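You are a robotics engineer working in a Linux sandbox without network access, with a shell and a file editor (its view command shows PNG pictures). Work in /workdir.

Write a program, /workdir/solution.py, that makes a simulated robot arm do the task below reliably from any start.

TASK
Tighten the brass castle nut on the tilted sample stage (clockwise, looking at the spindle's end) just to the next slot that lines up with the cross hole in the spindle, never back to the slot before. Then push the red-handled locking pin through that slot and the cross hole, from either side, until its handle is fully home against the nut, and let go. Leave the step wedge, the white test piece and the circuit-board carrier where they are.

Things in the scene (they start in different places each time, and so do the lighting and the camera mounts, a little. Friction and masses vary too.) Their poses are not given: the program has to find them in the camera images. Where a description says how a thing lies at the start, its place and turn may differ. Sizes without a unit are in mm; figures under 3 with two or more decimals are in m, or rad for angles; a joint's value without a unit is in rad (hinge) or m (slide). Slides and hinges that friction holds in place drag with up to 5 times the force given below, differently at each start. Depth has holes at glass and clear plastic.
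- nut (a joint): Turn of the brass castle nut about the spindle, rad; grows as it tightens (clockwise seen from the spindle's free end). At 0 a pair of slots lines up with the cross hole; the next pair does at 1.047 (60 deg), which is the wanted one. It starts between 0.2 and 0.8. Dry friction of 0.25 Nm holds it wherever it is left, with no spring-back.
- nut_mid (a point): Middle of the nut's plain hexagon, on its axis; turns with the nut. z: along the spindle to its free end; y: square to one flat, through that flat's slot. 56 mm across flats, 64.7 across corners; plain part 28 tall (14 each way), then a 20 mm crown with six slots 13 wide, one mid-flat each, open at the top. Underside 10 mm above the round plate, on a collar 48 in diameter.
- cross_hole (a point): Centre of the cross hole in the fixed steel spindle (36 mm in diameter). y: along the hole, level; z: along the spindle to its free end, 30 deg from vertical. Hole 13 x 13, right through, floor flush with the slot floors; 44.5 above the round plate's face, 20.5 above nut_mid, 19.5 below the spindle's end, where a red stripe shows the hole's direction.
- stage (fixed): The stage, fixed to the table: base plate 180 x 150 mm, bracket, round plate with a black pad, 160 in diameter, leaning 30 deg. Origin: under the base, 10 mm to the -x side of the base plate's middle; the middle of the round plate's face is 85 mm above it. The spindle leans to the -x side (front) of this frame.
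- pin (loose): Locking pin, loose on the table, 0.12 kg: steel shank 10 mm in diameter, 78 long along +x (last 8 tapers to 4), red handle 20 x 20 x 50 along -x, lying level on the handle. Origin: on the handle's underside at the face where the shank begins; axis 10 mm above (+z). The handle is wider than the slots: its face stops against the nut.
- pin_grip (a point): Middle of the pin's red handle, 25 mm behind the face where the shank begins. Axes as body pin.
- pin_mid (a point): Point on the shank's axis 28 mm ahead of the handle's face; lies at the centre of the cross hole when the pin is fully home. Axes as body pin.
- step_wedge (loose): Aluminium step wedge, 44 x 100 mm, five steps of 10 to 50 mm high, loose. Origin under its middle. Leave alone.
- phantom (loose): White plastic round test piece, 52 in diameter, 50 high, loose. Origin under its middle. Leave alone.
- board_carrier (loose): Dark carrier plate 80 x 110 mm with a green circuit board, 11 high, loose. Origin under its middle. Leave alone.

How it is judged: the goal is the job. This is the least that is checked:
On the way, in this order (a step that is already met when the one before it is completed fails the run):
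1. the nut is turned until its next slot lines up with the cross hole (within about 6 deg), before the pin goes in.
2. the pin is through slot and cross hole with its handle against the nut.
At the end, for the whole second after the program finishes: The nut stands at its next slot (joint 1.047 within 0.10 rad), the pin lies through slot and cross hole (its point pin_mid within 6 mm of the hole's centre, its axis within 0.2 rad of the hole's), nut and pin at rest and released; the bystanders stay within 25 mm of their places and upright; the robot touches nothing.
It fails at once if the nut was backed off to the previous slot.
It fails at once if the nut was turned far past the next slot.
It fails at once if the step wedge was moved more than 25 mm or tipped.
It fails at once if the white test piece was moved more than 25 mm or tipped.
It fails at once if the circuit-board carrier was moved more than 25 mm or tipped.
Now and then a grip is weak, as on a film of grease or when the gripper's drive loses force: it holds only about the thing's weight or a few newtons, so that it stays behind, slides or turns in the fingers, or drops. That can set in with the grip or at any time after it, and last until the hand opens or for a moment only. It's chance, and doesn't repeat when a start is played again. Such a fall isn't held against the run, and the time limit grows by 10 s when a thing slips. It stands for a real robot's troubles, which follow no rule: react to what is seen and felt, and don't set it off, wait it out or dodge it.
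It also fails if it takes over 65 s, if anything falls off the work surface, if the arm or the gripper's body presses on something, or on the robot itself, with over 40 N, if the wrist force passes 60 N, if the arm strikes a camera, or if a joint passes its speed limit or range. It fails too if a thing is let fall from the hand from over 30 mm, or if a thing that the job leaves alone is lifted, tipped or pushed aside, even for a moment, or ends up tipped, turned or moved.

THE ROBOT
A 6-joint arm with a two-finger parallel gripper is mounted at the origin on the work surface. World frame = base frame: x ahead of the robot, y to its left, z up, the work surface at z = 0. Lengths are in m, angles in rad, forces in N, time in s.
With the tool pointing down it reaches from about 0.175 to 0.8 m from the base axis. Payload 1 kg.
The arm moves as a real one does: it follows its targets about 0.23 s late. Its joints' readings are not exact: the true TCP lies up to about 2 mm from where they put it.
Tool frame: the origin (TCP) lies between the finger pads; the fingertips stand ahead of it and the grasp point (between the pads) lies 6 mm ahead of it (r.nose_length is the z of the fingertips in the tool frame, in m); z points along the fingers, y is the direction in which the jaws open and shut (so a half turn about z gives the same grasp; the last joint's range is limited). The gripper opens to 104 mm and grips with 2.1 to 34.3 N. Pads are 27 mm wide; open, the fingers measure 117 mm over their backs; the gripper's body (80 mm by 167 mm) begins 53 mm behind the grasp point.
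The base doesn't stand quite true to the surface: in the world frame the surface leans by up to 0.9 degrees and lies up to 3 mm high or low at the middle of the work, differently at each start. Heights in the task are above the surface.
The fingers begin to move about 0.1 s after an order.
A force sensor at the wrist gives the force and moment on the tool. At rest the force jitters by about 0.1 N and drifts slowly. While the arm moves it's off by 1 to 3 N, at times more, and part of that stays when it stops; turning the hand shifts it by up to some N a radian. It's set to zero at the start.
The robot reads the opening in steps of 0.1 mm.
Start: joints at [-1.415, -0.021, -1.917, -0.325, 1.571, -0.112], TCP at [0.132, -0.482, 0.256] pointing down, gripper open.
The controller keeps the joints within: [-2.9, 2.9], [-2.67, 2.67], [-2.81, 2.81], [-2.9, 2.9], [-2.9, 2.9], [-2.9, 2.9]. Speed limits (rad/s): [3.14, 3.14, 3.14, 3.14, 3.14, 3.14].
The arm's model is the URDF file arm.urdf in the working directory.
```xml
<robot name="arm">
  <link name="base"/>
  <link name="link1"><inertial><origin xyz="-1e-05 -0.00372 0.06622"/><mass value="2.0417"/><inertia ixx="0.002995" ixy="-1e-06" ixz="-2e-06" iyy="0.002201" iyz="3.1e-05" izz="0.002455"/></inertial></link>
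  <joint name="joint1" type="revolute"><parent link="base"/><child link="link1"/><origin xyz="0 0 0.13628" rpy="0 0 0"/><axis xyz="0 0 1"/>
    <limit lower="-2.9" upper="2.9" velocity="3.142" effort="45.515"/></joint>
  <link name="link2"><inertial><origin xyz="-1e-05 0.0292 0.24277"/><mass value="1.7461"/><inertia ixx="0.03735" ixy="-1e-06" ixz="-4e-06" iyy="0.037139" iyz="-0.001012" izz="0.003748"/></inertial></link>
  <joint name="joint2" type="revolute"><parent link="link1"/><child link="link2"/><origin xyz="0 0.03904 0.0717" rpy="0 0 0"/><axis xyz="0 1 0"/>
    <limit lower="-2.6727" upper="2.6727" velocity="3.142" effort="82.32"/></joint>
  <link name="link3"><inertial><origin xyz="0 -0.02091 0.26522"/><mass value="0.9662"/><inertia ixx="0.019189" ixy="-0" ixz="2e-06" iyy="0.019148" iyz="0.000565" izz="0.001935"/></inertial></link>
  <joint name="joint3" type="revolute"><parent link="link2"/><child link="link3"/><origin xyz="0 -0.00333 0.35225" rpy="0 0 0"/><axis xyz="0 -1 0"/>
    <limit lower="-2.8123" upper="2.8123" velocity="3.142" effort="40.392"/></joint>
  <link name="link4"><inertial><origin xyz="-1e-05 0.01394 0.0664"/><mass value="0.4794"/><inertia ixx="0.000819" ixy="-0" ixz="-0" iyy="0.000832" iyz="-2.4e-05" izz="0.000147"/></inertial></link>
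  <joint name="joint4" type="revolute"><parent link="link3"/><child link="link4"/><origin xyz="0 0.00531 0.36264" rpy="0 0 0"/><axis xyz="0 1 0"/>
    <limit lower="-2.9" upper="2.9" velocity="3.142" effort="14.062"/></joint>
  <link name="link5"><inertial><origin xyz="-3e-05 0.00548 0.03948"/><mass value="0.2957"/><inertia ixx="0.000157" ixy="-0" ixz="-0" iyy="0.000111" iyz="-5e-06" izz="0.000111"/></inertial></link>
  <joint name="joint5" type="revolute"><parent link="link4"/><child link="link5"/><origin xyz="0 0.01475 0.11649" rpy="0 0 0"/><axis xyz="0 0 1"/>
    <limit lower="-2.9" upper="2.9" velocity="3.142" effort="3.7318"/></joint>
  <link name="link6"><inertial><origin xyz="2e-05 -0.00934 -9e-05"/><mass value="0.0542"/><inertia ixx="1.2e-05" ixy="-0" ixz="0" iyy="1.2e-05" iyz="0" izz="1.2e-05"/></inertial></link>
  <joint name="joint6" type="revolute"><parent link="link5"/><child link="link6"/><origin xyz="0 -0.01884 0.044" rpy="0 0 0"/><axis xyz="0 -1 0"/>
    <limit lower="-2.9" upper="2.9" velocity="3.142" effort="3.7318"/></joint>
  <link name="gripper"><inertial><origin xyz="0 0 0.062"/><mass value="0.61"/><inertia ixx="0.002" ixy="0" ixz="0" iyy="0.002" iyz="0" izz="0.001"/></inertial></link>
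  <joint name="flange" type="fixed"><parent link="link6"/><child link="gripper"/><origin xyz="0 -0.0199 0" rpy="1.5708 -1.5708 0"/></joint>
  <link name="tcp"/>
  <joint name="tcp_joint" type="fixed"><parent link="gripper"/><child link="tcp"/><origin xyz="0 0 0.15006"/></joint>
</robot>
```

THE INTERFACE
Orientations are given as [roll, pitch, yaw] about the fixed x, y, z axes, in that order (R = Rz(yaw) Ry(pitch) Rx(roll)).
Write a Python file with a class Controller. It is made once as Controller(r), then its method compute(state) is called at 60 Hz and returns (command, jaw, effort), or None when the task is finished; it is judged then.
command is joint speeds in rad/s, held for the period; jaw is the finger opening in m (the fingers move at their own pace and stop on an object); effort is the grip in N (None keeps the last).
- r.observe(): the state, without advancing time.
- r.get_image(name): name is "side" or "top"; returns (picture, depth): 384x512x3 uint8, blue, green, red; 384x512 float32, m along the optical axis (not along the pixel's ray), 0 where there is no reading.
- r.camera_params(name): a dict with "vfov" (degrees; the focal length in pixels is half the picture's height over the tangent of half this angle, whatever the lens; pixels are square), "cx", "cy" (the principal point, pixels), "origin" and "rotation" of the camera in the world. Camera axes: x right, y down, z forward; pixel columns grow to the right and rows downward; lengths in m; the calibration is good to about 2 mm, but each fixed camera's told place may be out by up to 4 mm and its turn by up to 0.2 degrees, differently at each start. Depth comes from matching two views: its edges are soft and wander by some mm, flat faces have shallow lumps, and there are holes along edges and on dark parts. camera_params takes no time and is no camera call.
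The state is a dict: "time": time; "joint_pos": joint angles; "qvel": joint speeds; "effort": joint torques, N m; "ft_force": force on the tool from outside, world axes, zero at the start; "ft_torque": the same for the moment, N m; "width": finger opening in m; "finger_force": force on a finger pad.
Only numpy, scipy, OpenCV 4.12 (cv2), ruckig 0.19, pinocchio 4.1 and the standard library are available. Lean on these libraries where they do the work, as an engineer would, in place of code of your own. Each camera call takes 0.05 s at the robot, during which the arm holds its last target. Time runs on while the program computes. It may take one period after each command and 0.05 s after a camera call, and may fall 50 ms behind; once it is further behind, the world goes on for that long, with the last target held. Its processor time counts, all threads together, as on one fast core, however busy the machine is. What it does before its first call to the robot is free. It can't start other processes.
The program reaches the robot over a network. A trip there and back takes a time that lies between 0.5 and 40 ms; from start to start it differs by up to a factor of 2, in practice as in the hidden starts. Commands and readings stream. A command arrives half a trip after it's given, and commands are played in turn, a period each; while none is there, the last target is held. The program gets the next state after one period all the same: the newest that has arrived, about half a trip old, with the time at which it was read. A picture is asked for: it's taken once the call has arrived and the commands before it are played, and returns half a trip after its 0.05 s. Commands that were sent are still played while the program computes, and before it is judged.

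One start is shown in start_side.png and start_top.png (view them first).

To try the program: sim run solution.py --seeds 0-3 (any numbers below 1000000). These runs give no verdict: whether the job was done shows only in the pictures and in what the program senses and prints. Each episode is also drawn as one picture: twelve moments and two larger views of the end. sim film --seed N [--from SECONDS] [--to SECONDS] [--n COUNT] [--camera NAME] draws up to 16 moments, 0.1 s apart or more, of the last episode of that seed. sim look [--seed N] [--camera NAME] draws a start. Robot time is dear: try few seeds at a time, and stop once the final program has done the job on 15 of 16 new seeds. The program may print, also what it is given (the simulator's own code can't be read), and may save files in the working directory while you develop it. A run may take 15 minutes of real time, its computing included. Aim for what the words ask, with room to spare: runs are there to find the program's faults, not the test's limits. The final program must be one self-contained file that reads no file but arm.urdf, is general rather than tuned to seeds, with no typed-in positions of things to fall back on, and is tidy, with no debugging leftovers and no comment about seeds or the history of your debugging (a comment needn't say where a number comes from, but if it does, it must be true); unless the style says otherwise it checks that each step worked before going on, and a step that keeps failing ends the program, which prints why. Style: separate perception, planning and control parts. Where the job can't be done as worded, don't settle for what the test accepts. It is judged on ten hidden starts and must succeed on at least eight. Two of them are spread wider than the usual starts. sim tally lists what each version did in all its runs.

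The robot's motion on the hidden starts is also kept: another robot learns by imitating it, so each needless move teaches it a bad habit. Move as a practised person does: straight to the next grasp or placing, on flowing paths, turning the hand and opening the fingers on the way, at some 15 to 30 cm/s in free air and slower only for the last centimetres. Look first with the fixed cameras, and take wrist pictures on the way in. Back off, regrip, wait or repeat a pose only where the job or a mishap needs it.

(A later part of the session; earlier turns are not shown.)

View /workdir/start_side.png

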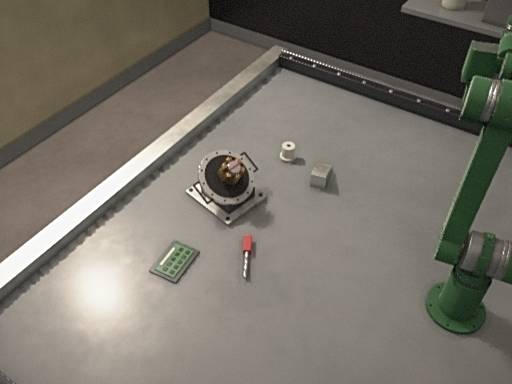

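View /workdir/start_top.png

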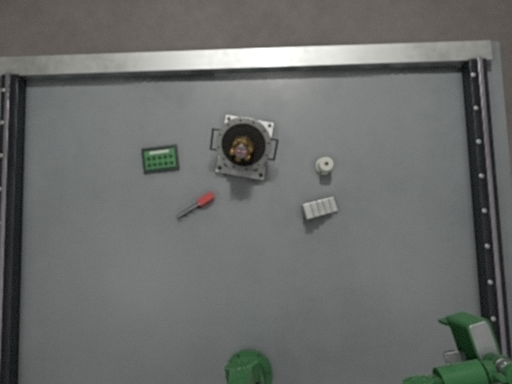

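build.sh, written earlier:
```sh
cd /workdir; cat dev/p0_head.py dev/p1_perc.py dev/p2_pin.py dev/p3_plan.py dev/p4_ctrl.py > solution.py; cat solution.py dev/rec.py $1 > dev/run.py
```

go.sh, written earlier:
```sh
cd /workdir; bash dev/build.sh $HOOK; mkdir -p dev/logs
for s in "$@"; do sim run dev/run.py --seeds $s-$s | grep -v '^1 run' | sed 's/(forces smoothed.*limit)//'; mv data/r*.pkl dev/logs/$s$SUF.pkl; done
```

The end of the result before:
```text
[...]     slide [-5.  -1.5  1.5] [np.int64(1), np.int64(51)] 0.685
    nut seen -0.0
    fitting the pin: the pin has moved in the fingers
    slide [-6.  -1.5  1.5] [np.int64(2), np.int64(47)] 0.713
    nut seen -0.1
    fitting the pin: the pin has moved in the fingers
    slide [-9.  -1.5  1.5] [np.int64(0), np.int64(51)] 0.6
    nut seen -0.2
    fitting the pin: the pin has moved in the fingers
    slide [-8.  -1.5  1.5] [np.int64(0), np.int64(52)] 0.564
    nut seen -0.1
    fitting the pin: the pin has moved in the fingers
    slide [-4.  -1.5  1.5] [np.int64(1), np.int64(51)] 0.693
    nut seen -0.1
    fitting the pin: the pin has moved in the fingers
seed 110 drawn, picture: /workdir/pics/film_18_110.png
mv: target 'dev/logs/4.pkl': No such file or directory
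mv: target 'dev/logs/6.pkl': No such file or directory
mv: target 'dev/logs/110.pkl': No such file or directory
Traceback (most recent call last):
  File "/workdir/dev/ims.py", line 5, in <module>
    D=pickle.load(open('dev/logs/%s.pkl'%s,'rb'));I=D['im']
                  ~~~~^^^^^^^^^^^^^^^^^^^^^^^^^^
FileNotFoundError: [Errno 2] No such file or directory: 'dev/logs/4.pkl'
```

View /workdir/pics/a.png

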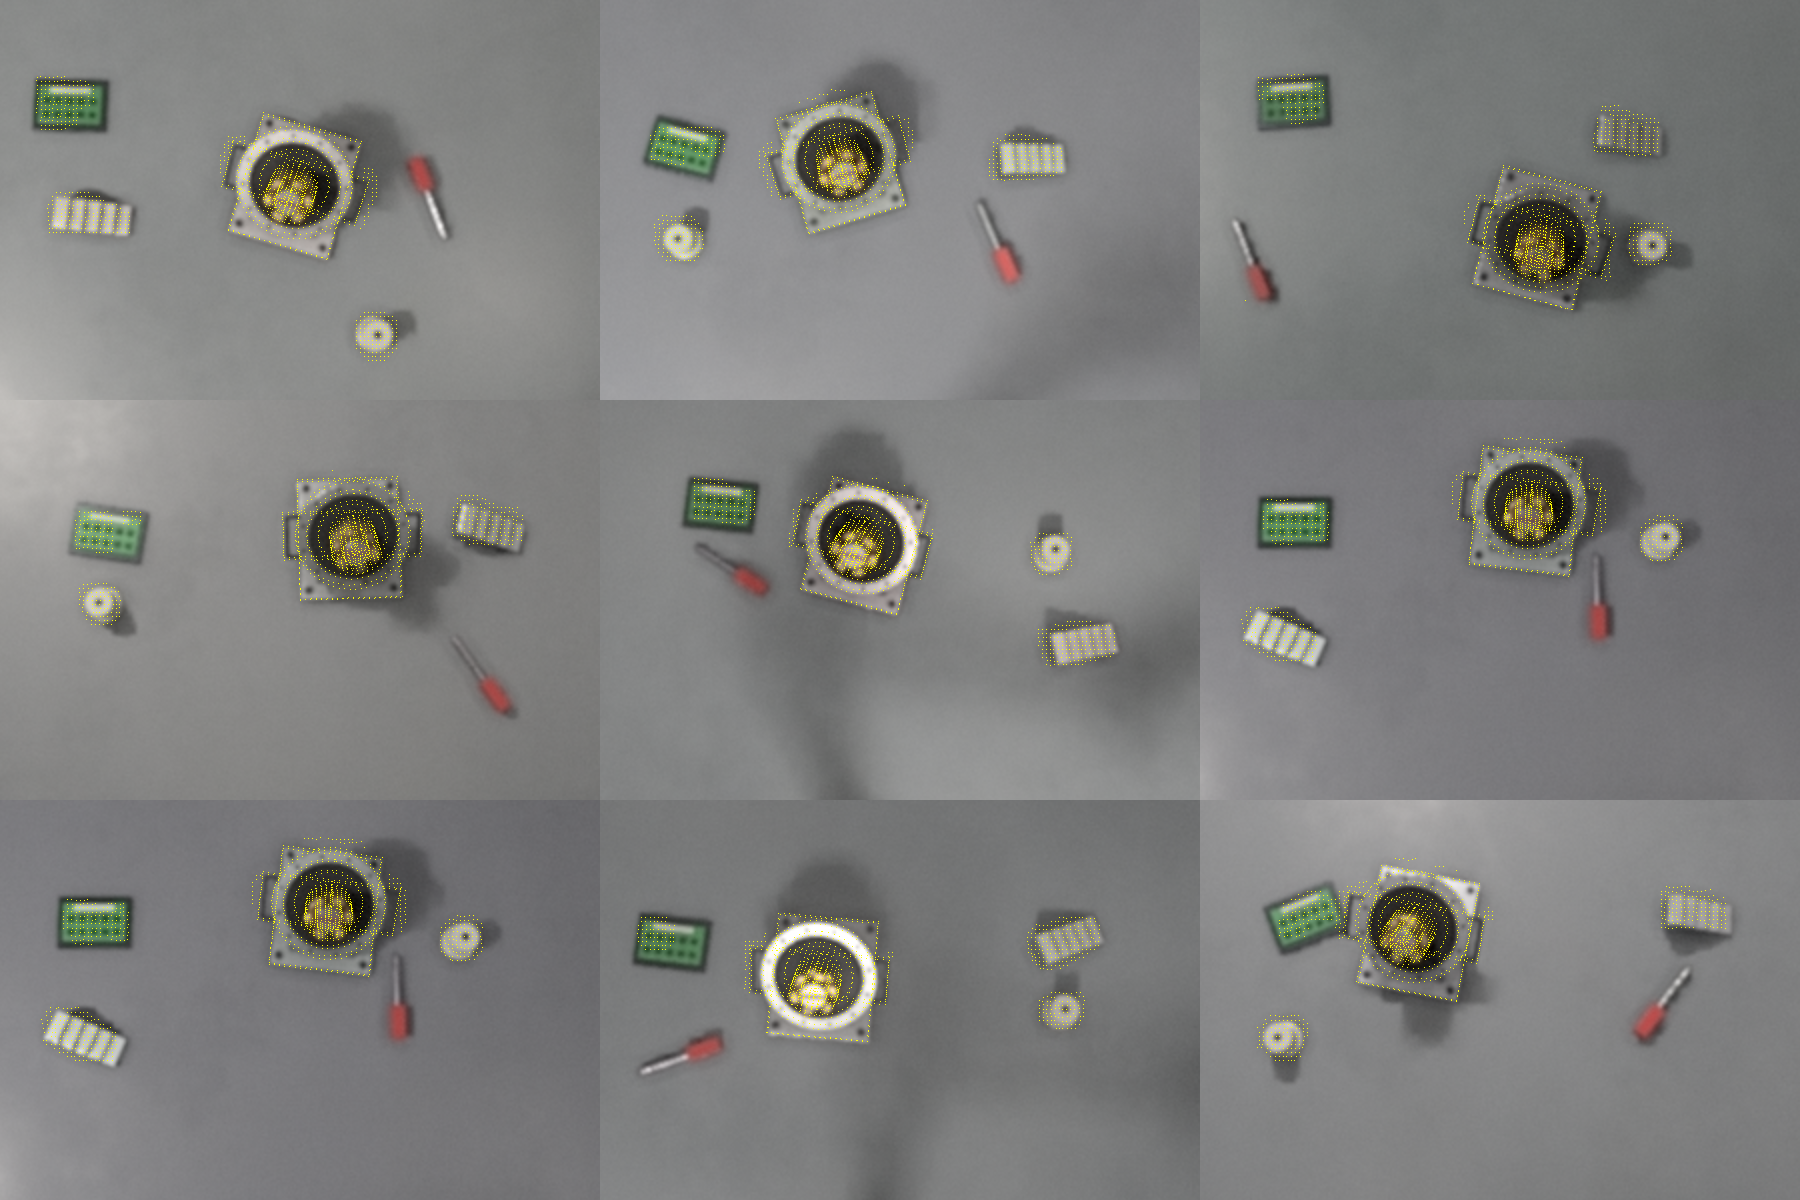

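```bash
cd /workdir; ls -la data; set -- data/*; echo $#; python3 - <<'E'
import pickle,glob,os
for f in sorted(glob.glob('data/*')):
    D=pickle.load(open(f,'rb'));print(f,D['stage']['centre'],D['log'][-1]['st']['time'])
    x=D['stage']['centre'];s='4' if abs(x[1]-.036)<.01 else '6' if abs(x[1]-.073)<.01 else '110'
    D['im']=D['im'][:8];pickle.dump(D,open(f'dev/logs/{s}.pkl','wb'));os.remove(f)
E
sed -i 's|mv data/r\*.pkl dev/logs/$s$SUF.pkl|for f in data/r*.pkl; do mv $f dev/logs/$s$SUF.pkl; done|' dev/go.sh
sed -i 's/for a,b in zip(I\[2::2\],I\[3::2\]):/for a,b in list(zip(I[2::2],I[3::2]))[:int(os.environ.get("N",9))]:/; 1s/$/,os/' dev/ims.py; N=2 python3 dev/ims.py 0 4 6 110; python3 dev/show.py 0 4 14 pics/b.png
```

View /workdir/pics/a.png

View /workdir/pics/b.png

```text
total 185876
drwxr-xr-x 2 agent agent     4096 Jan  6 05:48 .
drwxr-xr-x 5 agent agent     4096 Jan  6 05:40 ..
-rw-r--r-- 1 agent agent 44085771 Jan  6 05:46 r1799214407596.pkl
-rw-r--r-- 1 agent agent 49817589 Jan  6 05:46 r1799214411831.pkl
-rw-r--r-- 1 agent agent 46833329 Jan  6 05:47 r1799214458574.pkl
-rw-r--r-- 1 agent agent 49582523 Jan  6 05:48 r1799214501636.pkl
4
data/r1799214407596.pkl [0.6102618  0.03475509 0.08183963] 64.0167
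data/r1799214411831.pkl [0.6102618  0.03475509 0.08183963] 69.4583
data/r1799214458574.pkl [0.55625252 0.07268456 0.08418709] 64.0833
data/r1799214501636.pkl [ 0.5553699  -0.06574108  0.08949672] 64.0167
0.00 survey | 0.02 tighten_nut/follow | 3.27 tighten_nut/close | 3.59 tighten_nut/turn_nut | 5.19 tighten_nut/open | 5.34 lock_nut/choose_grip/take_pin/follow | 7.67 lock_nut/choose_grip/take_pin/close | 8.01 lock_nut/choose_grip/move/follow | 8.69 lock_nut/choose_grip/open | 8.96 lock_nut/take_pin/follow | 8.99 lock_nut/take_pin/follow/recoil | 9.41 lock_nut/seek_pin/rest | 9.43 lock_nut/seek_pin/follow | 11.32 lock_nut/seek_pin/rest | 11.61 lock_nut/take_pin/follow | 14.07 lock_nut/take_pin/close | 14.36 lock_nut/carry_pin/follow | 17.07 lock_nut/carry_pin | 17.21 lock_nut/insert_pin/push_pin | 19.61 lock_nut/release_pin/ease_off | 19.74 lock_nut/release_pin/open | 19.89 lock_nut/release_pin/move/follow | 20.82  | 
shift [ 1.1 -1.9  0.4] cpu [(np.float64(0.0), 0.137), (np.float64(5.3), 0.024), (np.float64(8.7), 0.02), (np.float64(9.4), 0.028), (np.float64(11.6), 0.035), (np.float64(20.8), 0.025)]
```

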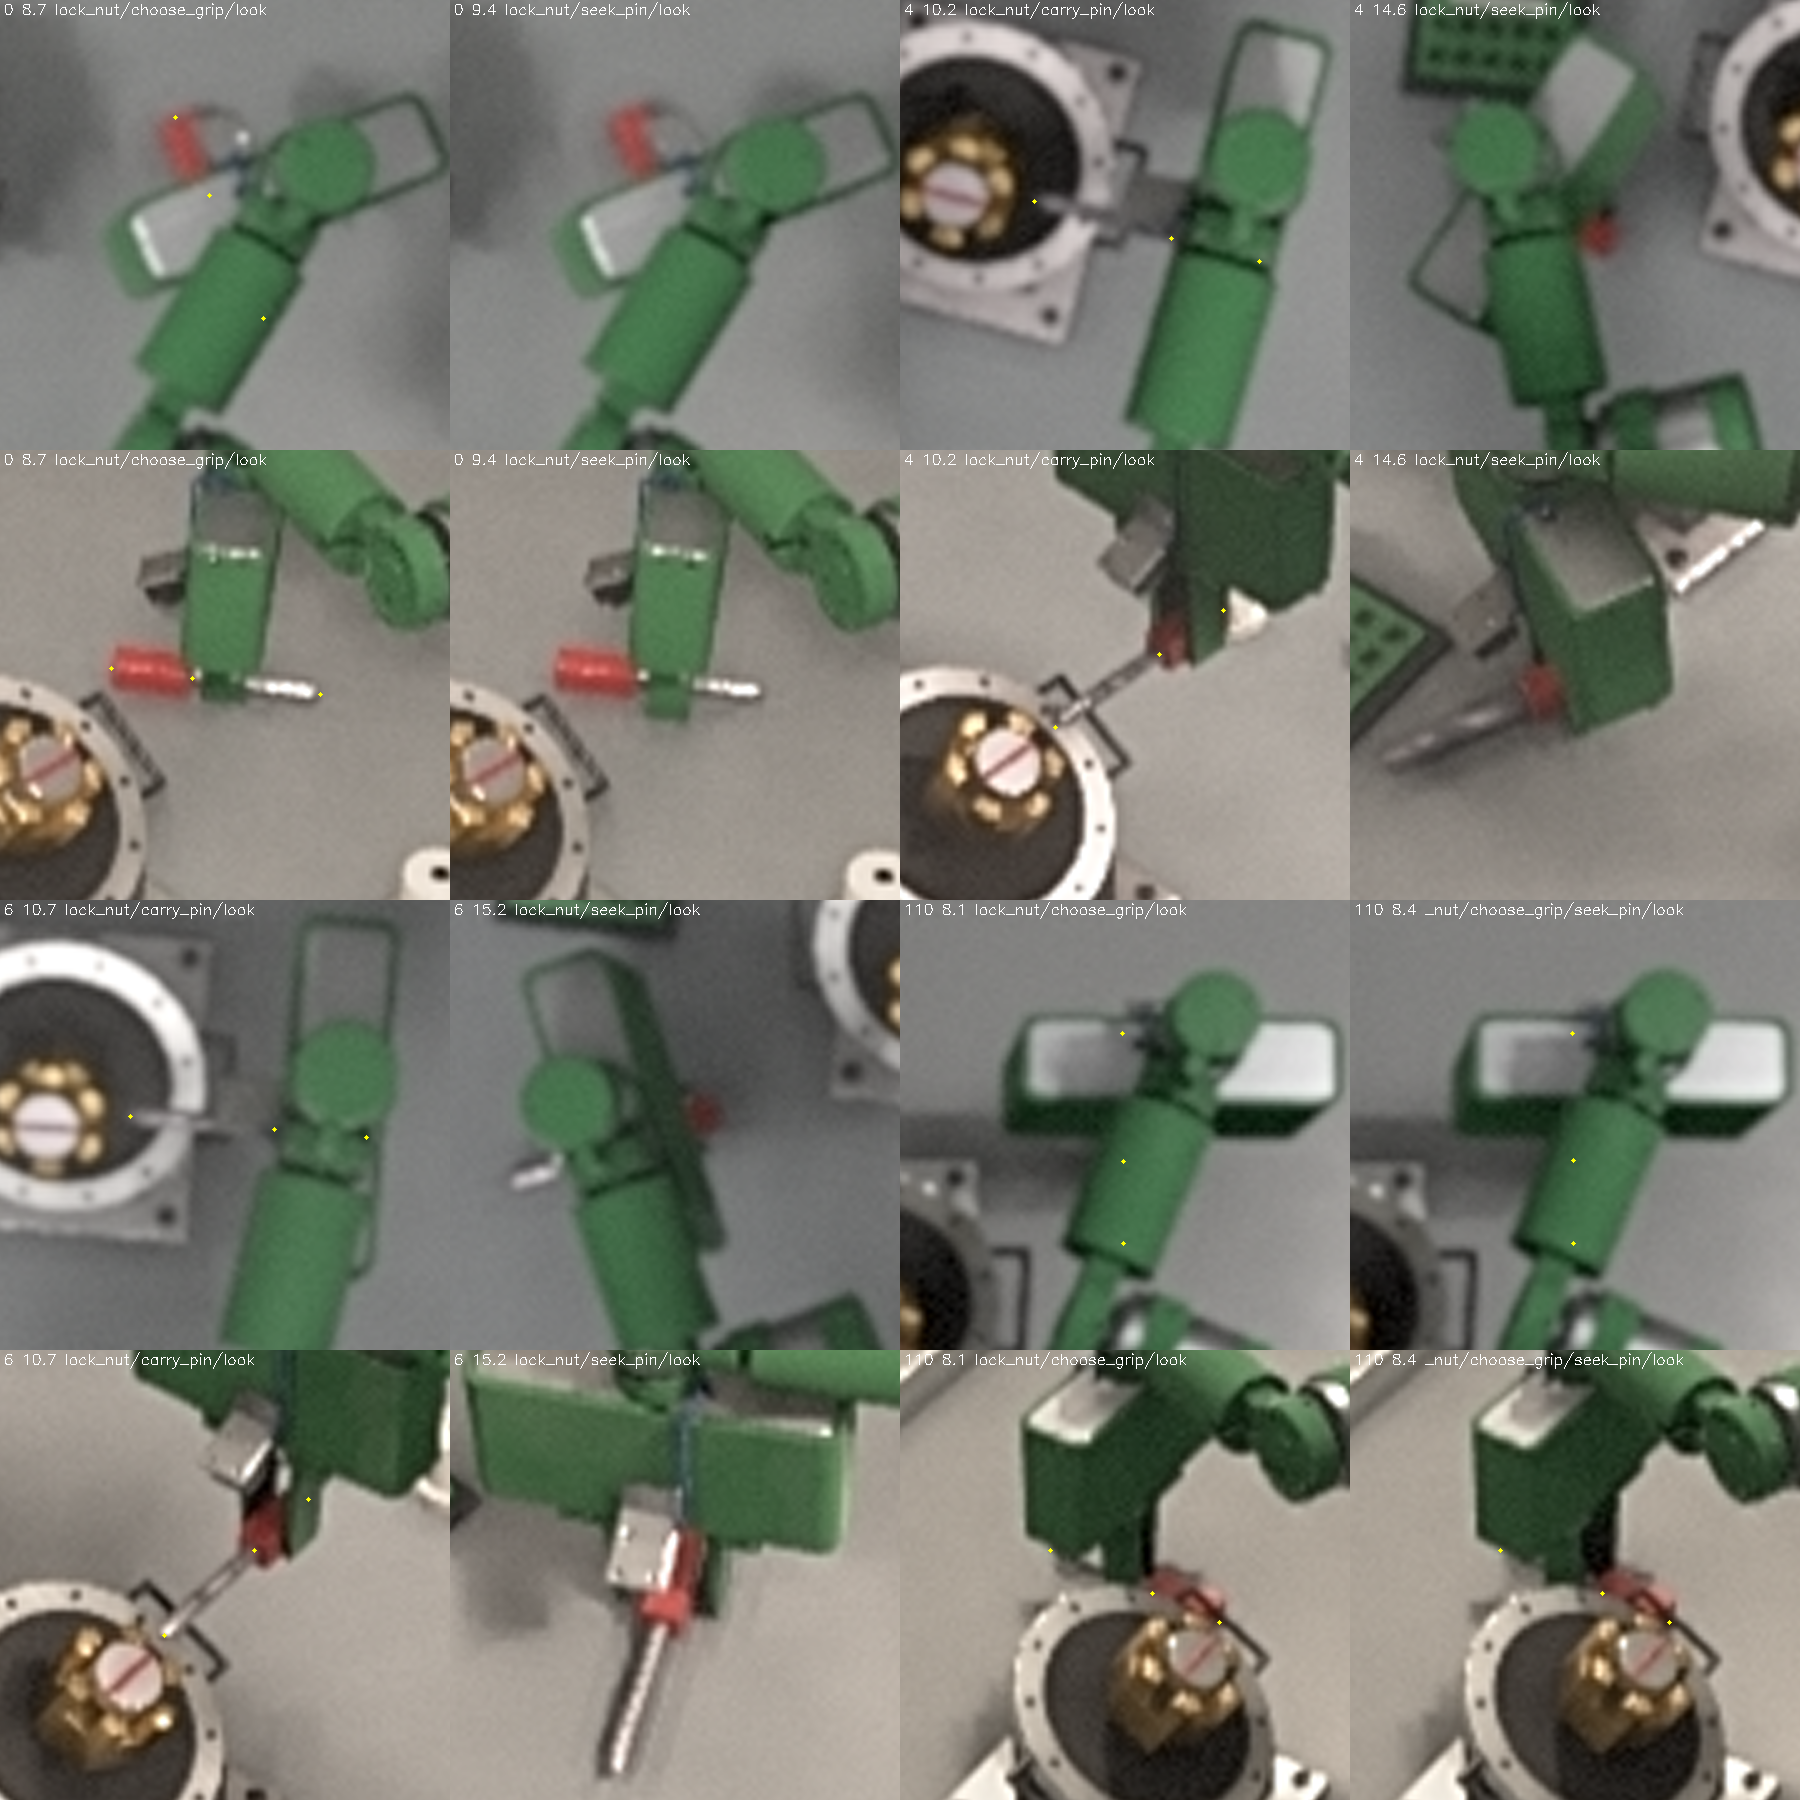

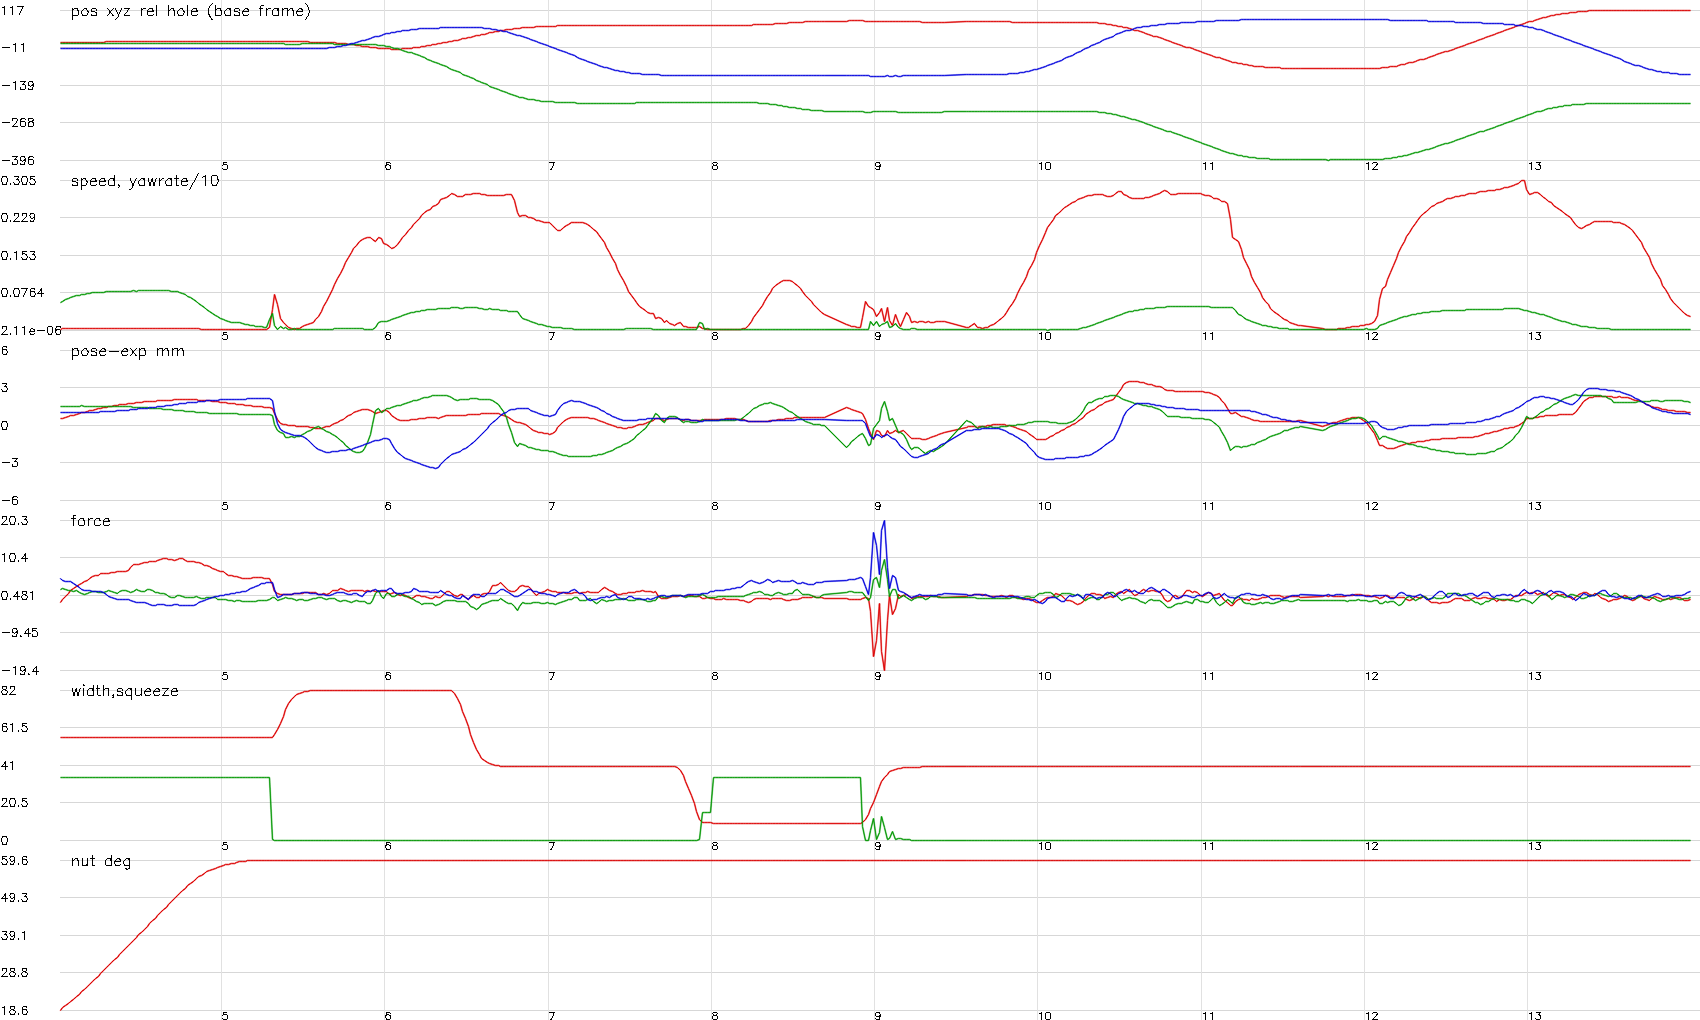

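```bash
cd /workdir; cat > dev/ed.py <<'E'
def sub(p,a,b,n=1):
    assert a in p,a
    return p.replace(a,b,n)
def cut(p,a,b,new):
    i=p.index(a);j=p.index(b,i) if b else len(p);return p[:i]+new+p[j:]
class F:
    def __init__(s,n): s.n='/workdir/dev/'+n;s.p=open(s.n).read()
    def sub(s,*a): s.p=sub(s.p,*a);open(s.n,'w').write(s.p)
    def cut(s,*a): s.p=cut(s.p,*a);open(s.n,'w').write(s.p)
H,P1,P2,P3,P4=map(F,('p0_head.py','p1_perc.py','p2_pin.py','p3_plan.py','p4_ctrl.py'))
E
python3 - <<'E'
import sys;sys.path.insert(0,'dev');from ed import *
P2.cut("class RedPatch","def red_blob",'''class RedPatch:
    """The pixels round the handle in one view: the share of red in each, and which of them are
    open to sight, not being covered by the arm, something nearer or one of the `blinds`."""

    def __init__(self, view, point, blinds=()):
        camera = self.camera = view.camera
        pixels = camera.project(point).round().astype(int) + grid(*[np.arange(-20, 21)] * 2)
        self.pixels = np.clip(pixels, 0, [511, 383])
        red = view.red[self.pixels[:, 1], self.pixels[:, 0]]
        beyond = meet_plane(camera.origin, camera.rays(self.pixels), point, camera.rotation[:, 2])
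        self.open = ~view.hidden(beyond[None])[0]
        for corners in blinds:
            if np.linalg.norm(corners.mean(axis=0) - camera.origin) < np.linalg.norm(point - camera.origin) + 0.005:
                self.open &= depth_inside(camera, corners, self.pixels) < -0.5
        is_red = red > RED_LEVEL
        self.area = is_red.sum()
        self.share = np.clip(red / (np.percentile(red[is_red], 60) if self.area else 1), 0, 1)
        self.share[self.share < 0.25] = 0

    def errors(self, corners, leeway=0.0):
        """Red outside the handle's outline, and want of red inside it, beyond some leeway in pixels."""
        inside = depth_inside(self.camera, corners, self.pixels)
        most, least = (0.5 + 0.5 * np.tanh(0.8 * (inside + margin)) for margin in (leeway, -leeway))
        return np.maximum(self.share - most, 0) + np.minimum(self.share - least, 0) * self.open

    def shows_whole(self, corners):
        """Whether the handle is in open sight and red where these corners put it."""
        inside = depth_inside(self.camera, corners, self.pixels)
        return self.open[inside > 0].mean() > 0.9 and self.share[inside > 0.5].mean() > 0.7


def handle_slide(views, stage, pin, hand=(), leeway=0.0):
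    """How far the handle is ahead of where `pin` has it; None if it is not on that line."""
    patches = [RedPatch(view, pin.centre, [nut_corners(stage), *hand]) for view in views]
    corners, frame = handle_corners(pin, stage.up), pin.frame(stage.up)

    def misfit(shift):
        errors = [patch.errors(corners + frame @ shift, leeway) for patch in patches]
        return np.sum(np.square(errors)) + 200 * abs(shift[0])

    shift = min(grid(np.arange(-0.036, 0.016, 0.003), [0], [0]), key=misfit)
    shift = min(shift + grid(np.arange(-0.003, 0.0031, 0.001), *[[-0.0015, 0, 0.0015]] * 2), key=misfit)
    area = sum(patch.area for patch in patches)
    if globals().get("VERBOSE"): print("slide", (shift * 1e3).round(1), [int(p.area) for p in patches], round(misfit(shift)-200*abs(shift[0]), 1))
    return shift[0] if misfit(shift) - 200 * abs(shift[0]) < 0.1 * area + 5 else None


''')
P2.cut("    solid = cv2.morph",None,'''    solid = cv2.morphologyEx((smooth > 0.008).astype(np.uint8), cv2.MORPH_OPEN, np.ones((5, 5)))
    local = (points - stage.centre) @ stage.base
    on_stage = ((local > BASE_PLATE[0] - 0.016) & (local < BASE_PLATE[1] + 0.016))[:, :2].all(axis=1)
    on_stage |= (np.abs(local[:, :2]) < CARRY_HANDLES[1, :2] + 0.028).all(axis=1)
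    on_pin = (pin.distance(points) < 0.030) & (smooth[pixels] < 0.028)
    other = in_work_area(points) & ~on_stage & ~on_pin & (smooth[pixels] < 0.07)
    solid[pixels[0][~other], pixels[1][~other]] = 0
    # Slivers are the fringes of stage and pin. The rest is grown, as low rims barely show in depth.
    solid = cv2.dilate(cv2.morphologyEx(solid, cv2.MORPH_OPEN, np.ones((5, 5))), np.ones((5, 5)))
    keep = (solid[pixels] > 0) & other & (pixels[0] % 2 == 0) & (pixels[1] % 2 == 0)
    points = points[keep]
    points[:, 2] += np.maximum(smooth[pixels][keep], 0.006) - stage.height(points)
    return points


''')
P3.cut("def hand_corners","def moved(",'''def hand_boxes(opening):
    return np.vstack([HAND_BOXES] + [FINGER_BOXES + EY * (side * opening / 2) + (side - 1) / 2 * FINGER_BOXES[:, 1:] * EY
                                     for side in (1, -1)])


def hand_corners(pose, opening):
    """World corners of each of the hand's boxes."""
    return [pose[:3] + grid(*box.T) @ hand_rotation(pose).T for box in hand_boxes(opening)]


''')
P3.cut("def hand_boxes","def hand_corners",'''def hand_boxes(opening):
    finger = FINGER_BOXES + EY * opening / 2
    return np.vstack([HAND_BOXES, finger, np.sort(finger * [1, -1, 1], axis=1)])


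''')
P3.cut("FINGER_BOXES =","WRIST_RADIUS",'''FINGER_BOXES = np.array([[[-PAD_HALF_WIDTH, 0.0, -0.015], [PAD_HALF_WIDTH, 0.007, FINGER_REACH]],
                         [[-0.015, 0.0, -0.053], [0.015, 0.014, -0.015]],
                         [[-0.020, -0.020, -0.075], [0.020, 0.025, -0.053]]])
''')
P3.sub("        fingers = FINGER_BOXES + np.array([-EY, EY]) * opening / 2\n","")
P3.sub("np.vstack([HAND_BOXES, fingers])","hand_boxes(opening)")
P3.sub("TIP_CLEARANCE = 0.0045","TIP_CLEARANCE = 0.006")
P4.sub("hand_corners(self.arm.pose))","hand_corners(self.arm.pose, self.arm.width), leeway=0.7)")
P4.sub("hand_corners(arm.pose))","hand_corners(arm.pose, arm.width))")
E
bash dev/build.sh; cat > dev/t6.py <<'E'
import pickle,sys,time
sys.path[:0]=['.','dev'];import solution as S;from solution import *
S.VERBOSE=1
for s in sys.argv[1:]:
    D=pickle.load(open('dev/logs/%s.pkl'%s,'rb'));I=D['im'];T=np.array([l['st']['time'] for l in D['log']])
    for a,b in zip(I[2::2],I[3::2]):
        n,tag,pose,f,c,st,t,g=a;V=[]
        for x in(a,b):
            C=Camera.__new__(Camera);C.__dict__=x[4];V.append(View(C,*x[3]))
        st=Stage(**st);L=D['log'][min(np.searchsorted(T,t)+1,len(T)-1)];pose=L['pose'];hand=hand_corners(pose,L['st']['width'])
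        if tag.endswith('carry_pin/look') or tag.endswith('choose_grip/look') or tag.endswith('insert_pin/look'):
            G=Grip(**g['grip']);print('==',s,tag)
            for name,g2 in[('true',G),('p+10',replace(G,lean=G.lean+.175)),('p+20',replace(G,lean=G.lean+.35)),('p-20',replace(G,lean=G.lean-.35)),('p40',replace(G,lean=G.lean+.7)),('s12',replace(G,ahead=G.ahead-.012)),('z7',replace(G,above=G.above-.007))]:
                print(name,end=' ');handle_slide(V,st,g2.pin(pose),hand,.7)
        if 'release' in tag:
            side=np.sign((pose[:3]-st.centre)@st.plate[:,1]);print('== seated',s)
            for d in(0,-.005):handle_slide(V,st,pin_in_line(st,side,HOME_DISTANCE+d),hand)
E
python3 dev/t6.py 0 2 3 4 6 110; OMP_NUM_THREADS=1 python3 dev/t4.py | grep Pin | cut -c 90-220
```

```text
== 0 lock_nut/choose_grip/look
true slide [-1.  -1.5  0. ] [54, 113] 3.6
p+10 slide [ 1.  -1.5 -1.5] [54, 113] 9.8
p+20 slide [ 4.  -1.5 -1.5] [54, 113] 46.7
p-20 slide [-4.   1.5  1.5] [54, 113] 44.0
p40 slide [15.  -1.5 -1.5] [54, 113] 133.1
s12 slide [-13.   -1.5   0. ] [54, 113] 1.5
z7 slide [ 0.  -1.5 -1.5] [54, 113] 6.4
== 0 lock_nut/carry_pin/look
true slide [2.  1.5 1.5] [15, 62] 1.0
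p+10 slide [2.  1.5 1.5] [15, 62] 0.5
p+20 slide [3.  1.5 1.5] [15, 62] 0.3
p-20 slide [3.  1.5 1.5] [15, 62] 2.5
p40 slide [0. 0. 0.] [15, 62] 2.1
s12 slide [-6.   1.5  1.5] [15, 62] 0.7
z7 slide [ 0.  -1.5  1.5] [15, 62] 0.3
== seated 0
slide [-1.  -1.5 -1.5] [146, 245] 38.6
slide [-6.  -1.5 -1.5] [146, 245] 39.7
== 2 lock_nut/carry_pin/look
true slide [0.  1.5 1.5] [0, 71] 4.5
p+10 slide [0.  1.5 1.5] [0, 71] 3.9
p+20 slide [0.  1.5 1.5] [0, 71] 3.4
p-20 slide [1.  1.5 1.5] [0, 71] 6.8
p40 slide [ 0.   0.  -1.5] [0, 71] 7.3
s12 slide [-9.   1.5  1.5] [0, 71] 4.4
z7 slide [0. 0. 0.] [0, 71] 3.2
== seated 2
slide [-2.  -1.5 -1.5] [159, 137] 33.7
slide [-7.  -1.5 -1.5] [159, 137] 33.9
== 3 lock_nut/carry_pin/look
true slide [-11.   -1.5  -1.5] [0, 52] 3.3
p+10 slide [-9.  -1.5 -1.5] [0, 52] 3.3
p+20 slide [-8.   0.  -1.5] [0, 52] 4.0
p-20 slide [-15.   -1.5  -1.5] [0, 52] 5.3
p40 slide [-6.   0.  -1.5] [0, 52] 5.8
s12 slide [-23.   -1.5  -1.5] [0, 52] 3.9
z7 slide [-8.   1.5 -1.5] [0, 52] 6.2
== seated 3
slide [ 0.   1.5 -1.5] [183, 74] 30.6
slide [-4.   1.5 -1.5] [183, 74] 32.5
== 4 lock_nut/carry_pin/look
true slide [-4.  -1.5  1.5] [0, 4] 3.4
p+10 slide [-8.  -1.5  1.5] [0, 4] 2.4
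p+20 slide [-7.  -1.5  1.5] [0, 4] 2.3
p-20 slide [-4.  -1.5  1.5] [0, 4] 2.0
p40 slide [-4.  -1.5  1.5] [0, 4] 2.2
s12 slide [-17.    0.    1.5] [0, 4] 7.2
z7 slide [-1.   1.5 -1.5] [0, 4] 7.5
== 6 lock_nut/carry_pin/look
true slide [-4.  -1.5  1.5] [0, 66] 3.9
p+10 slide [-5.  -1.5  1.5] [0, 66] 4.3
p+20 slide [-5.  -1.5  1.5] [0, 66] 4.7
p-20 slide [-1.  -1.5  1.5] [0, 66] 3.3
p40 slide [-3.  -1.5  1.5] [0, 66] 5.3
s12 slide [-16.   -1.5   1.5] [0, 66] 5.4
z7 slide [ 0.  -1.5  1.5] [0, 66] 1.2
== 110 lock_nut/choose_grip/look
true slide [ 0.   1.5 -1.5] [0, 8] 2.5
p+10 slide [ 1.   1.5 -1.5] [0, 8] 7.0
p+20 slide [ 1.   1.5 -1.5] [0, 8] 23.6
p-20 slide [ 0.  -1.5  1.5] [0, 8] 9.4
p40 slide [ 0.   1.5 -1.5] [0, 8] 62.2
s12 slide [-10.    1.5  -1.5] [0, 8] 2.5
z7 slide [ 0.   1.5 -1.5] [0, 8] 5.0
57995099117654 1502 None [-0.135  0.412 -2.319 -1.676  1.501  2.236]
54780301078416 1486 (Grip(ahead=np.float64(0.0), above=np.float64(0.007000000000000001), lean=np.float64(0.0), way=-1), -1) [-0.063
8876777 1449 (Grip(ahead=np.float64(0.0), above=np.float64(0.007000000000000001), lean=np.float64(0.0), way=1), 1) [-0.347  0.314 -
3260899144 1426 (Grip(ahead=np.float64(0.0), above=np.float64(0.007000000000000001), lean=np.float64(0.0), way=-1), -1) [-0.301  0.
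0192776865 1474 (Grip(ahead=np.float64(0.0), above=np.float64(0.007000000000000001), lean=np.float64(0.0), way=-1), -1) [ 0.016  0.
6332022533218 1490 (Grip(ahead=np.float64(0.0), above=np.float64(0.007000000000000001), lean=np.float64(0.0), way=-1), -1) [-0.23  
36459041214 1396 (Grip(ahead=np.float64(0.0), above=np.float64(0.007000000000000001), lean=np.float64(0.0), way=-1), -1) [ 0.058  0
3113329335117 1426 (Grip(ahead=np.float64(0.0), above=np.float64(0.007000000000000001), lean=np.float64(0.0), way=1), -1) [ 0.139
```

```bash
cd /workdir; cat > dev/t7.py <<'E'
import pickle,sys,time
sys.path[:0]=['.','dev'];import solution as S;from solution import *
cols=[]
for s in sys.argv[1:]:
    D=pickle.load(open('dev/logs/%s.pkl'%s,'rb'));I=D['im'];T=np.array([l['st']['time'] for l in D['log']])
    for x in I[2:]:
        n,tag,pose,f,c,st,t,g=x
        if not((tag.endswith('carry_pin/look') and n=='side') or ('release' in tag and s=='3')):continue
        C=Camera.__new__(Camera);C.__dict__=c;v=View(C,*f)
        st=Stage(**st);L=D['log'][min(np.searchsorted(T,t)+1,len(T)-1)];pose=L['pose'];hand=hand_corners(pose,L['st']['width'])
        pin=Grip(**g['grip']).pin(pose) if 'carry' in tag else pin_in_line(st,np.sign((pose[:3]-st.centre)@st.plate[:,1]),HOME_DISTANCE)
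        p=RedPatch(v,pin.centre,[nut_corners(st),*hand]);o=p.pixels[0];col=[]
        for im in(f[0][p.pixels[:,1],p.pixels[:,0]],np.tile(np.clip(v.red[p.pixels[:,1],p.pixels[:,0]]*400,0,255)[:,None],3),np.c_[~p.open*150,p.share*255,p.share*255]):
            im=cv2.resize(np.ascontiguousarray(im.reshape(41,41,3).transpose(1,0,2)).astype('u1'),None,fx=7,fy=7,interpolation=0)
            for k,colr in[(handle_corners(pin,st.up),(0,255,255))]+[(h,(255,255,255)) for h in(hand[3],hand[6])]:
                cv2.polylines(im,[cv2.convexHull(((C.project(k)-o+.5)*7).astype('i4'))],True,colr)
            col.append(im)
        cols.append(np.vstack(col))
cv2.imwrite('pics/a.png',np.hstack(cols))
E
python3 dev/t7.py 0 2 3 4 6
```

View /workdir/pics/a.png

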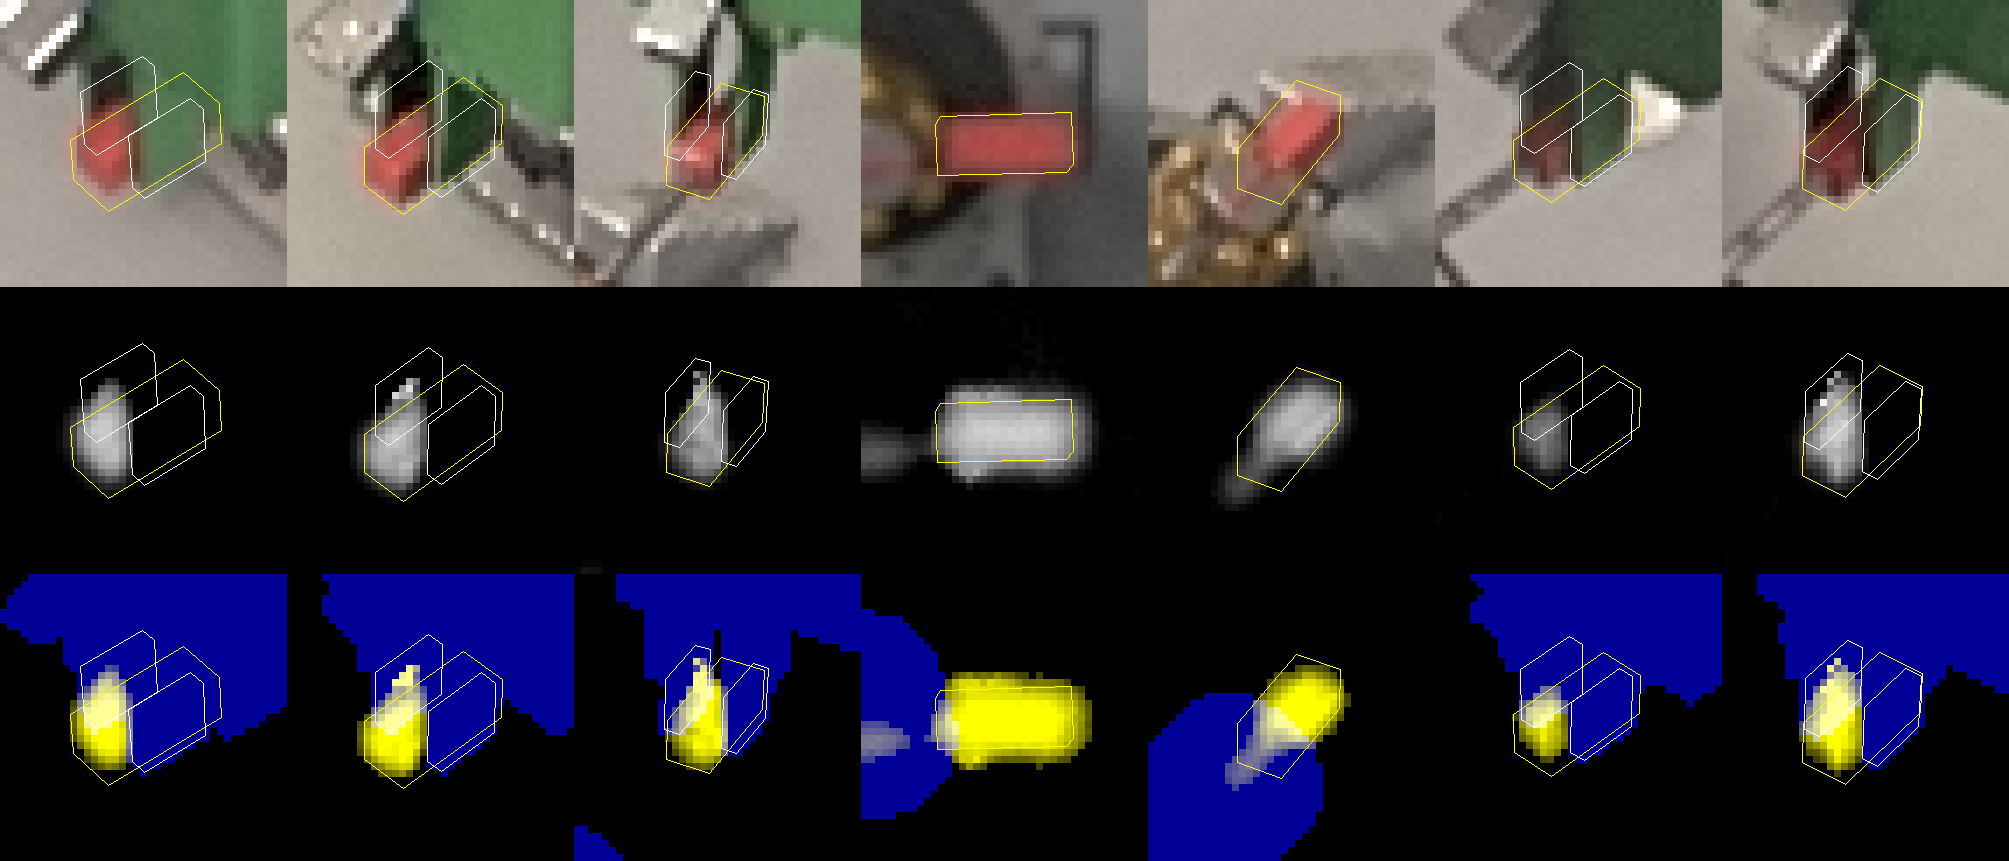

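```bash
cd /workdir; python3 - <<'E'
import sys;sys.path.insert(0,'dev');from ed import *
P1.cut("        self.red = (","\n    def sample",'''        self.red = red - green - np.maximum(green - blue, 0)
        self.is_red = self.red > 0.25 * red + 5
''')
P1.sub("RED_LEVEL = 0.3\n","")
P1.sub('''    brass = (raised & (points[:, 2] > 0.10) & (top.brass[pixels] > 0.3 * top.grey[pixels])
             & (top.red[pixels] > -0.3))''','''    brass = (raised & (points[:, 2] > 0.10) & (top.brass[pixels] > 0.3 * top.grey[pixels])
             & (top.green[pixels] < 0))''')
P2.sub("(view.red > RED_LEVEL)","view.is_red")
P2.sub("def __init__(self, view, point, blinds=()):","def __init__(self, view, stage, point, hand=()):")
P2.sub("not being covered by the arm, something nearer or one of the `blinds`.","not being covered by the hand's boxes, the nut or anything else.")
P2.cut("        for corners in blinds:","    def errors",'''        for corners in (nut_corners(stage), *hand):
            if np.linalg.norm(corners.mean(axis=0) - camera.origin) < np.linalg.norm(point - camera.origin):
                self.open &= depth_inside(camera, corners, self.pixels) < -0.5
        stripe = stage.on_spindle(SPINDLE_HEIGHT) + grid([-0.003, 0.003], [-SPINDLE_RADIUS, SPINDLE_RADIUS]) @ stage.plate[:, :2].T
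        off_stripe = depth_inside(camera, stripe, self.pixels) < -1.5
        self.open &= off_stripe
        is_red = view.is_red[self.pixels[:, 1], self.pixels[:, 0]] & off_stripe
        self.area = is_red.sum()
        full = np.percentile(red[is_red], 70) if self.area >= 4 else np.inf
        self.share = np.clip(1.2 * red / full - 0.1, 0, 1) * off_stripe

''')
P2.sub("RedPatch(view, pin.centre, [nut_corners(stage), *hand])","RedPatch(view, stage, pin.centre, hand)")
P2.sub("RedPatch(view, rough, [nut_corners(stage)] if on_table else [])","RedPatch(view, stage, rough)")
P4.sub("        for _ in range(5):\n            stalled =","        may_adjust = True\n        for _ in range(5):\n            stalled =")
P4.sub("            if stalled:\n                # A tip","            if stalled and not may_adjust:\n                break\n            if stalled:\n                # A tip")
P4.sub("within=0.001)\n        yield from arm.move(moved(home","within=0.001)\n                may_adjust = False\n        yield from arm.move(moved(home")
P4.sub("            yield from arm.move(moved(arm.target, shift), 0.15)","            yield from arm.move(moved(arm.target, shift + EZ * 0.002), 0.15)")
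E
bash dev/build.sh; python3 dev/t6.py 0 2 3 4 6 110; OMP_NUM_THREADS=1 python3 dev/t4.py | grep Pin | cut -c 1-90
```

```text
== 0 lock_nut/choose_grip/look
true slide [-1.  -1.5  1.5] [68, 130] 1.2
p+10 slide [ 0.  -1.5 -1.5] [68, 130] 5.8
p+20 slide [ 4.  -1.5 -1.5] [68, 130] 38.8
p-20 slide [-4.   1.5  1.5] [68, 130] 43.9
p40 slide [15.  -1.5 -1.5] [68, 130] 125.4
s12 slide [-13.   -1.5   1.5] [68, 130] 1.2
z7 slide [ 0.  -1.5 -1.5] [68, 130] 2.8
== 0 lock_nut/carry_pin/look
true slide [2.  1.5 1.5] [16, 75] 0.4
p+10 slide [2.  1.5 1.5] [16, 75] 0.2
p+20 slide [1.  0.  1.5] [16, 75] 0.5
p-20 slide [2.  1.5 1.5] [16, 75] 1.5
p40 slide [ 0.  -1.5  1.5] [16, 75] 3.0
s12 slide [-6.   1.5  1.5] [16, 75] 0.4
z7 slide [ 0.  -1.5  0. ] [16, 75] 0.2
== seated 0
slide [-1.  -1.5 -1.5] [170, 274] 10.2
slide [-6.  -1.5 -1.5] [170, 274] 10.2
== 2 lock_nut/carry_pin/look
true slide [0.  1.5 1.5] [0, 88] 4.1
p+10 slide [0.  1.5 1.5] [0, 88] 3.5
p+20 slide [0.  0.  1.5] [0, 88] 3.8
p-20 slide [0.  1.5 1.5] [0, 88] 6.8
p40 slide [ 0.  -1.5 -1.5] [0, 88] 7.5
s12 slide [-9.   1.5  1.5] [0, 88] 4.0
z7 slide [ 0.   0.  -1.5] [0, 88] 3.7
== seated 2
slide [-3.  -1.5  0. ] [176, 175] 7.4
slide [-8.  -1.5  0. ] [176, 175] 7.4
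== 3 lock_nut/carry_pin/look
true slide [-11.    0.   -1.5] [3, 69] 1.5
p+10 slide [-9.   0.  -1.5] [3, 69] 1.7
p+20 slide [-8.   1.5 -1.5] [3, 69] 2.5
p-20 slide [-15.   -1.5  -1.5] [3, 69] 1.9
p40 slide [-6.   1.5 -1.5] [3, 69] 4.8
s12 slide [-23.    0.   -1.5] [3, 69] 1.5
z7 slide [-8.   1.5 -1.5] [3, 69] 5.2
== seated 3
slide [ 0.   0.  -1.5] [202, 84] 9.6
slide [-5.   0.  -1.5] [202, 84] 9.6
== 4 lock_nut/carry_pin/look
true slide [-2.   0.   1.5] [0, 17] 4.6
p+10 slide [-3.   0.   1.5] [0, 17] 4.9
p+20 slide [-6.   1.5  1.5] [0, 17] 4.0
p-20 slide [-1.   1.5  0. ] [0, 17] 3.8
p40 slide [-3.  -1.5  1.5] [0, 17] 1.6
s12 slide [-14.    0.    1.5] [0, 17] 4.7
z7 slide [ 0.   1.5 -1.5] [0, 17] 5.0
== 6 lock_nut/carry_pin/look
true slide [-2.  -1.5  1.5] [0, 81] 0.9
p+10 slide [-2.  -1.5  1.5] [0, 81] 1.1
p+20 slide [-2.  -1.5  1.5] [0, 81] 1.4
p-20 slide [0.  1.5 1.5] [0, 81] 1.4
p40 slide [-1.  -1.5  1.5] [0, 81] 3.1
s12 slide [-14.    0.    1.5] [0, 81] 2.3
z7 slide [ 0.   1.5 -1.5] [0, 81] 2.3
== 110 lock_nut/choose_grip/look
true slide [0.  0.  1.5] [0, 28] 0.5
p+10 slide [ 0.   1.5 -1.5] [0, 28] 0.9
p+20 slide [ 0.   1.5 -1.5] [0, 28] 12.9
p-20 slide [ 1.  -1.5  1.5] [0, 28] 18.9
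p40 slide [ 0.   1.5 -1.5] [0, 28] 70.4
s12 slide [-9.  -1.5 -1.5] [0, 28] 0.7
z7 slide [ 0.   1.5 -1.5] [0, 28] 0.8
0 Pin(centre=array([ 0.56 , -0.219,  0.008]), axis=array([-0.938, -0.346, -0.003])) 0.2688
1 Pin(centre=array([ 0.426, -0.185,  0.012]), axis=array([ 0.931,  0.365, -0.012])) 0.4945
2 Pin(centre=array([0.402, 0.308, 0.016]), axis=array([0.912, 0.41 , 0.011])) 0.5100824288
3 Pin(centre=array([ 0.372, -0.298,  0.01 ]), axis=array([0.807, 0.59 , 0.014])) 0.7776843
4 Pin(centre=array([0.558, 0.203, 0.007]), axis=array([ 0.513,  0.858, -0.007])) 0.6029833
5 Pin(centre=array([ 0.483, -0.183,  0.008]), axis=array([1.   , 0.012, 0.   ])) 0.3619853
6 Pin(centre=array([0.457, 0.244, 0.011]), axis=array([-0.375,  0.927,  0.005])) 0.2678453
7 Pin(centre=array([ 0.5  , -0.233,  0.009]), axis=array([ 0.798, -0.603, -0.001])) 0.3087
```

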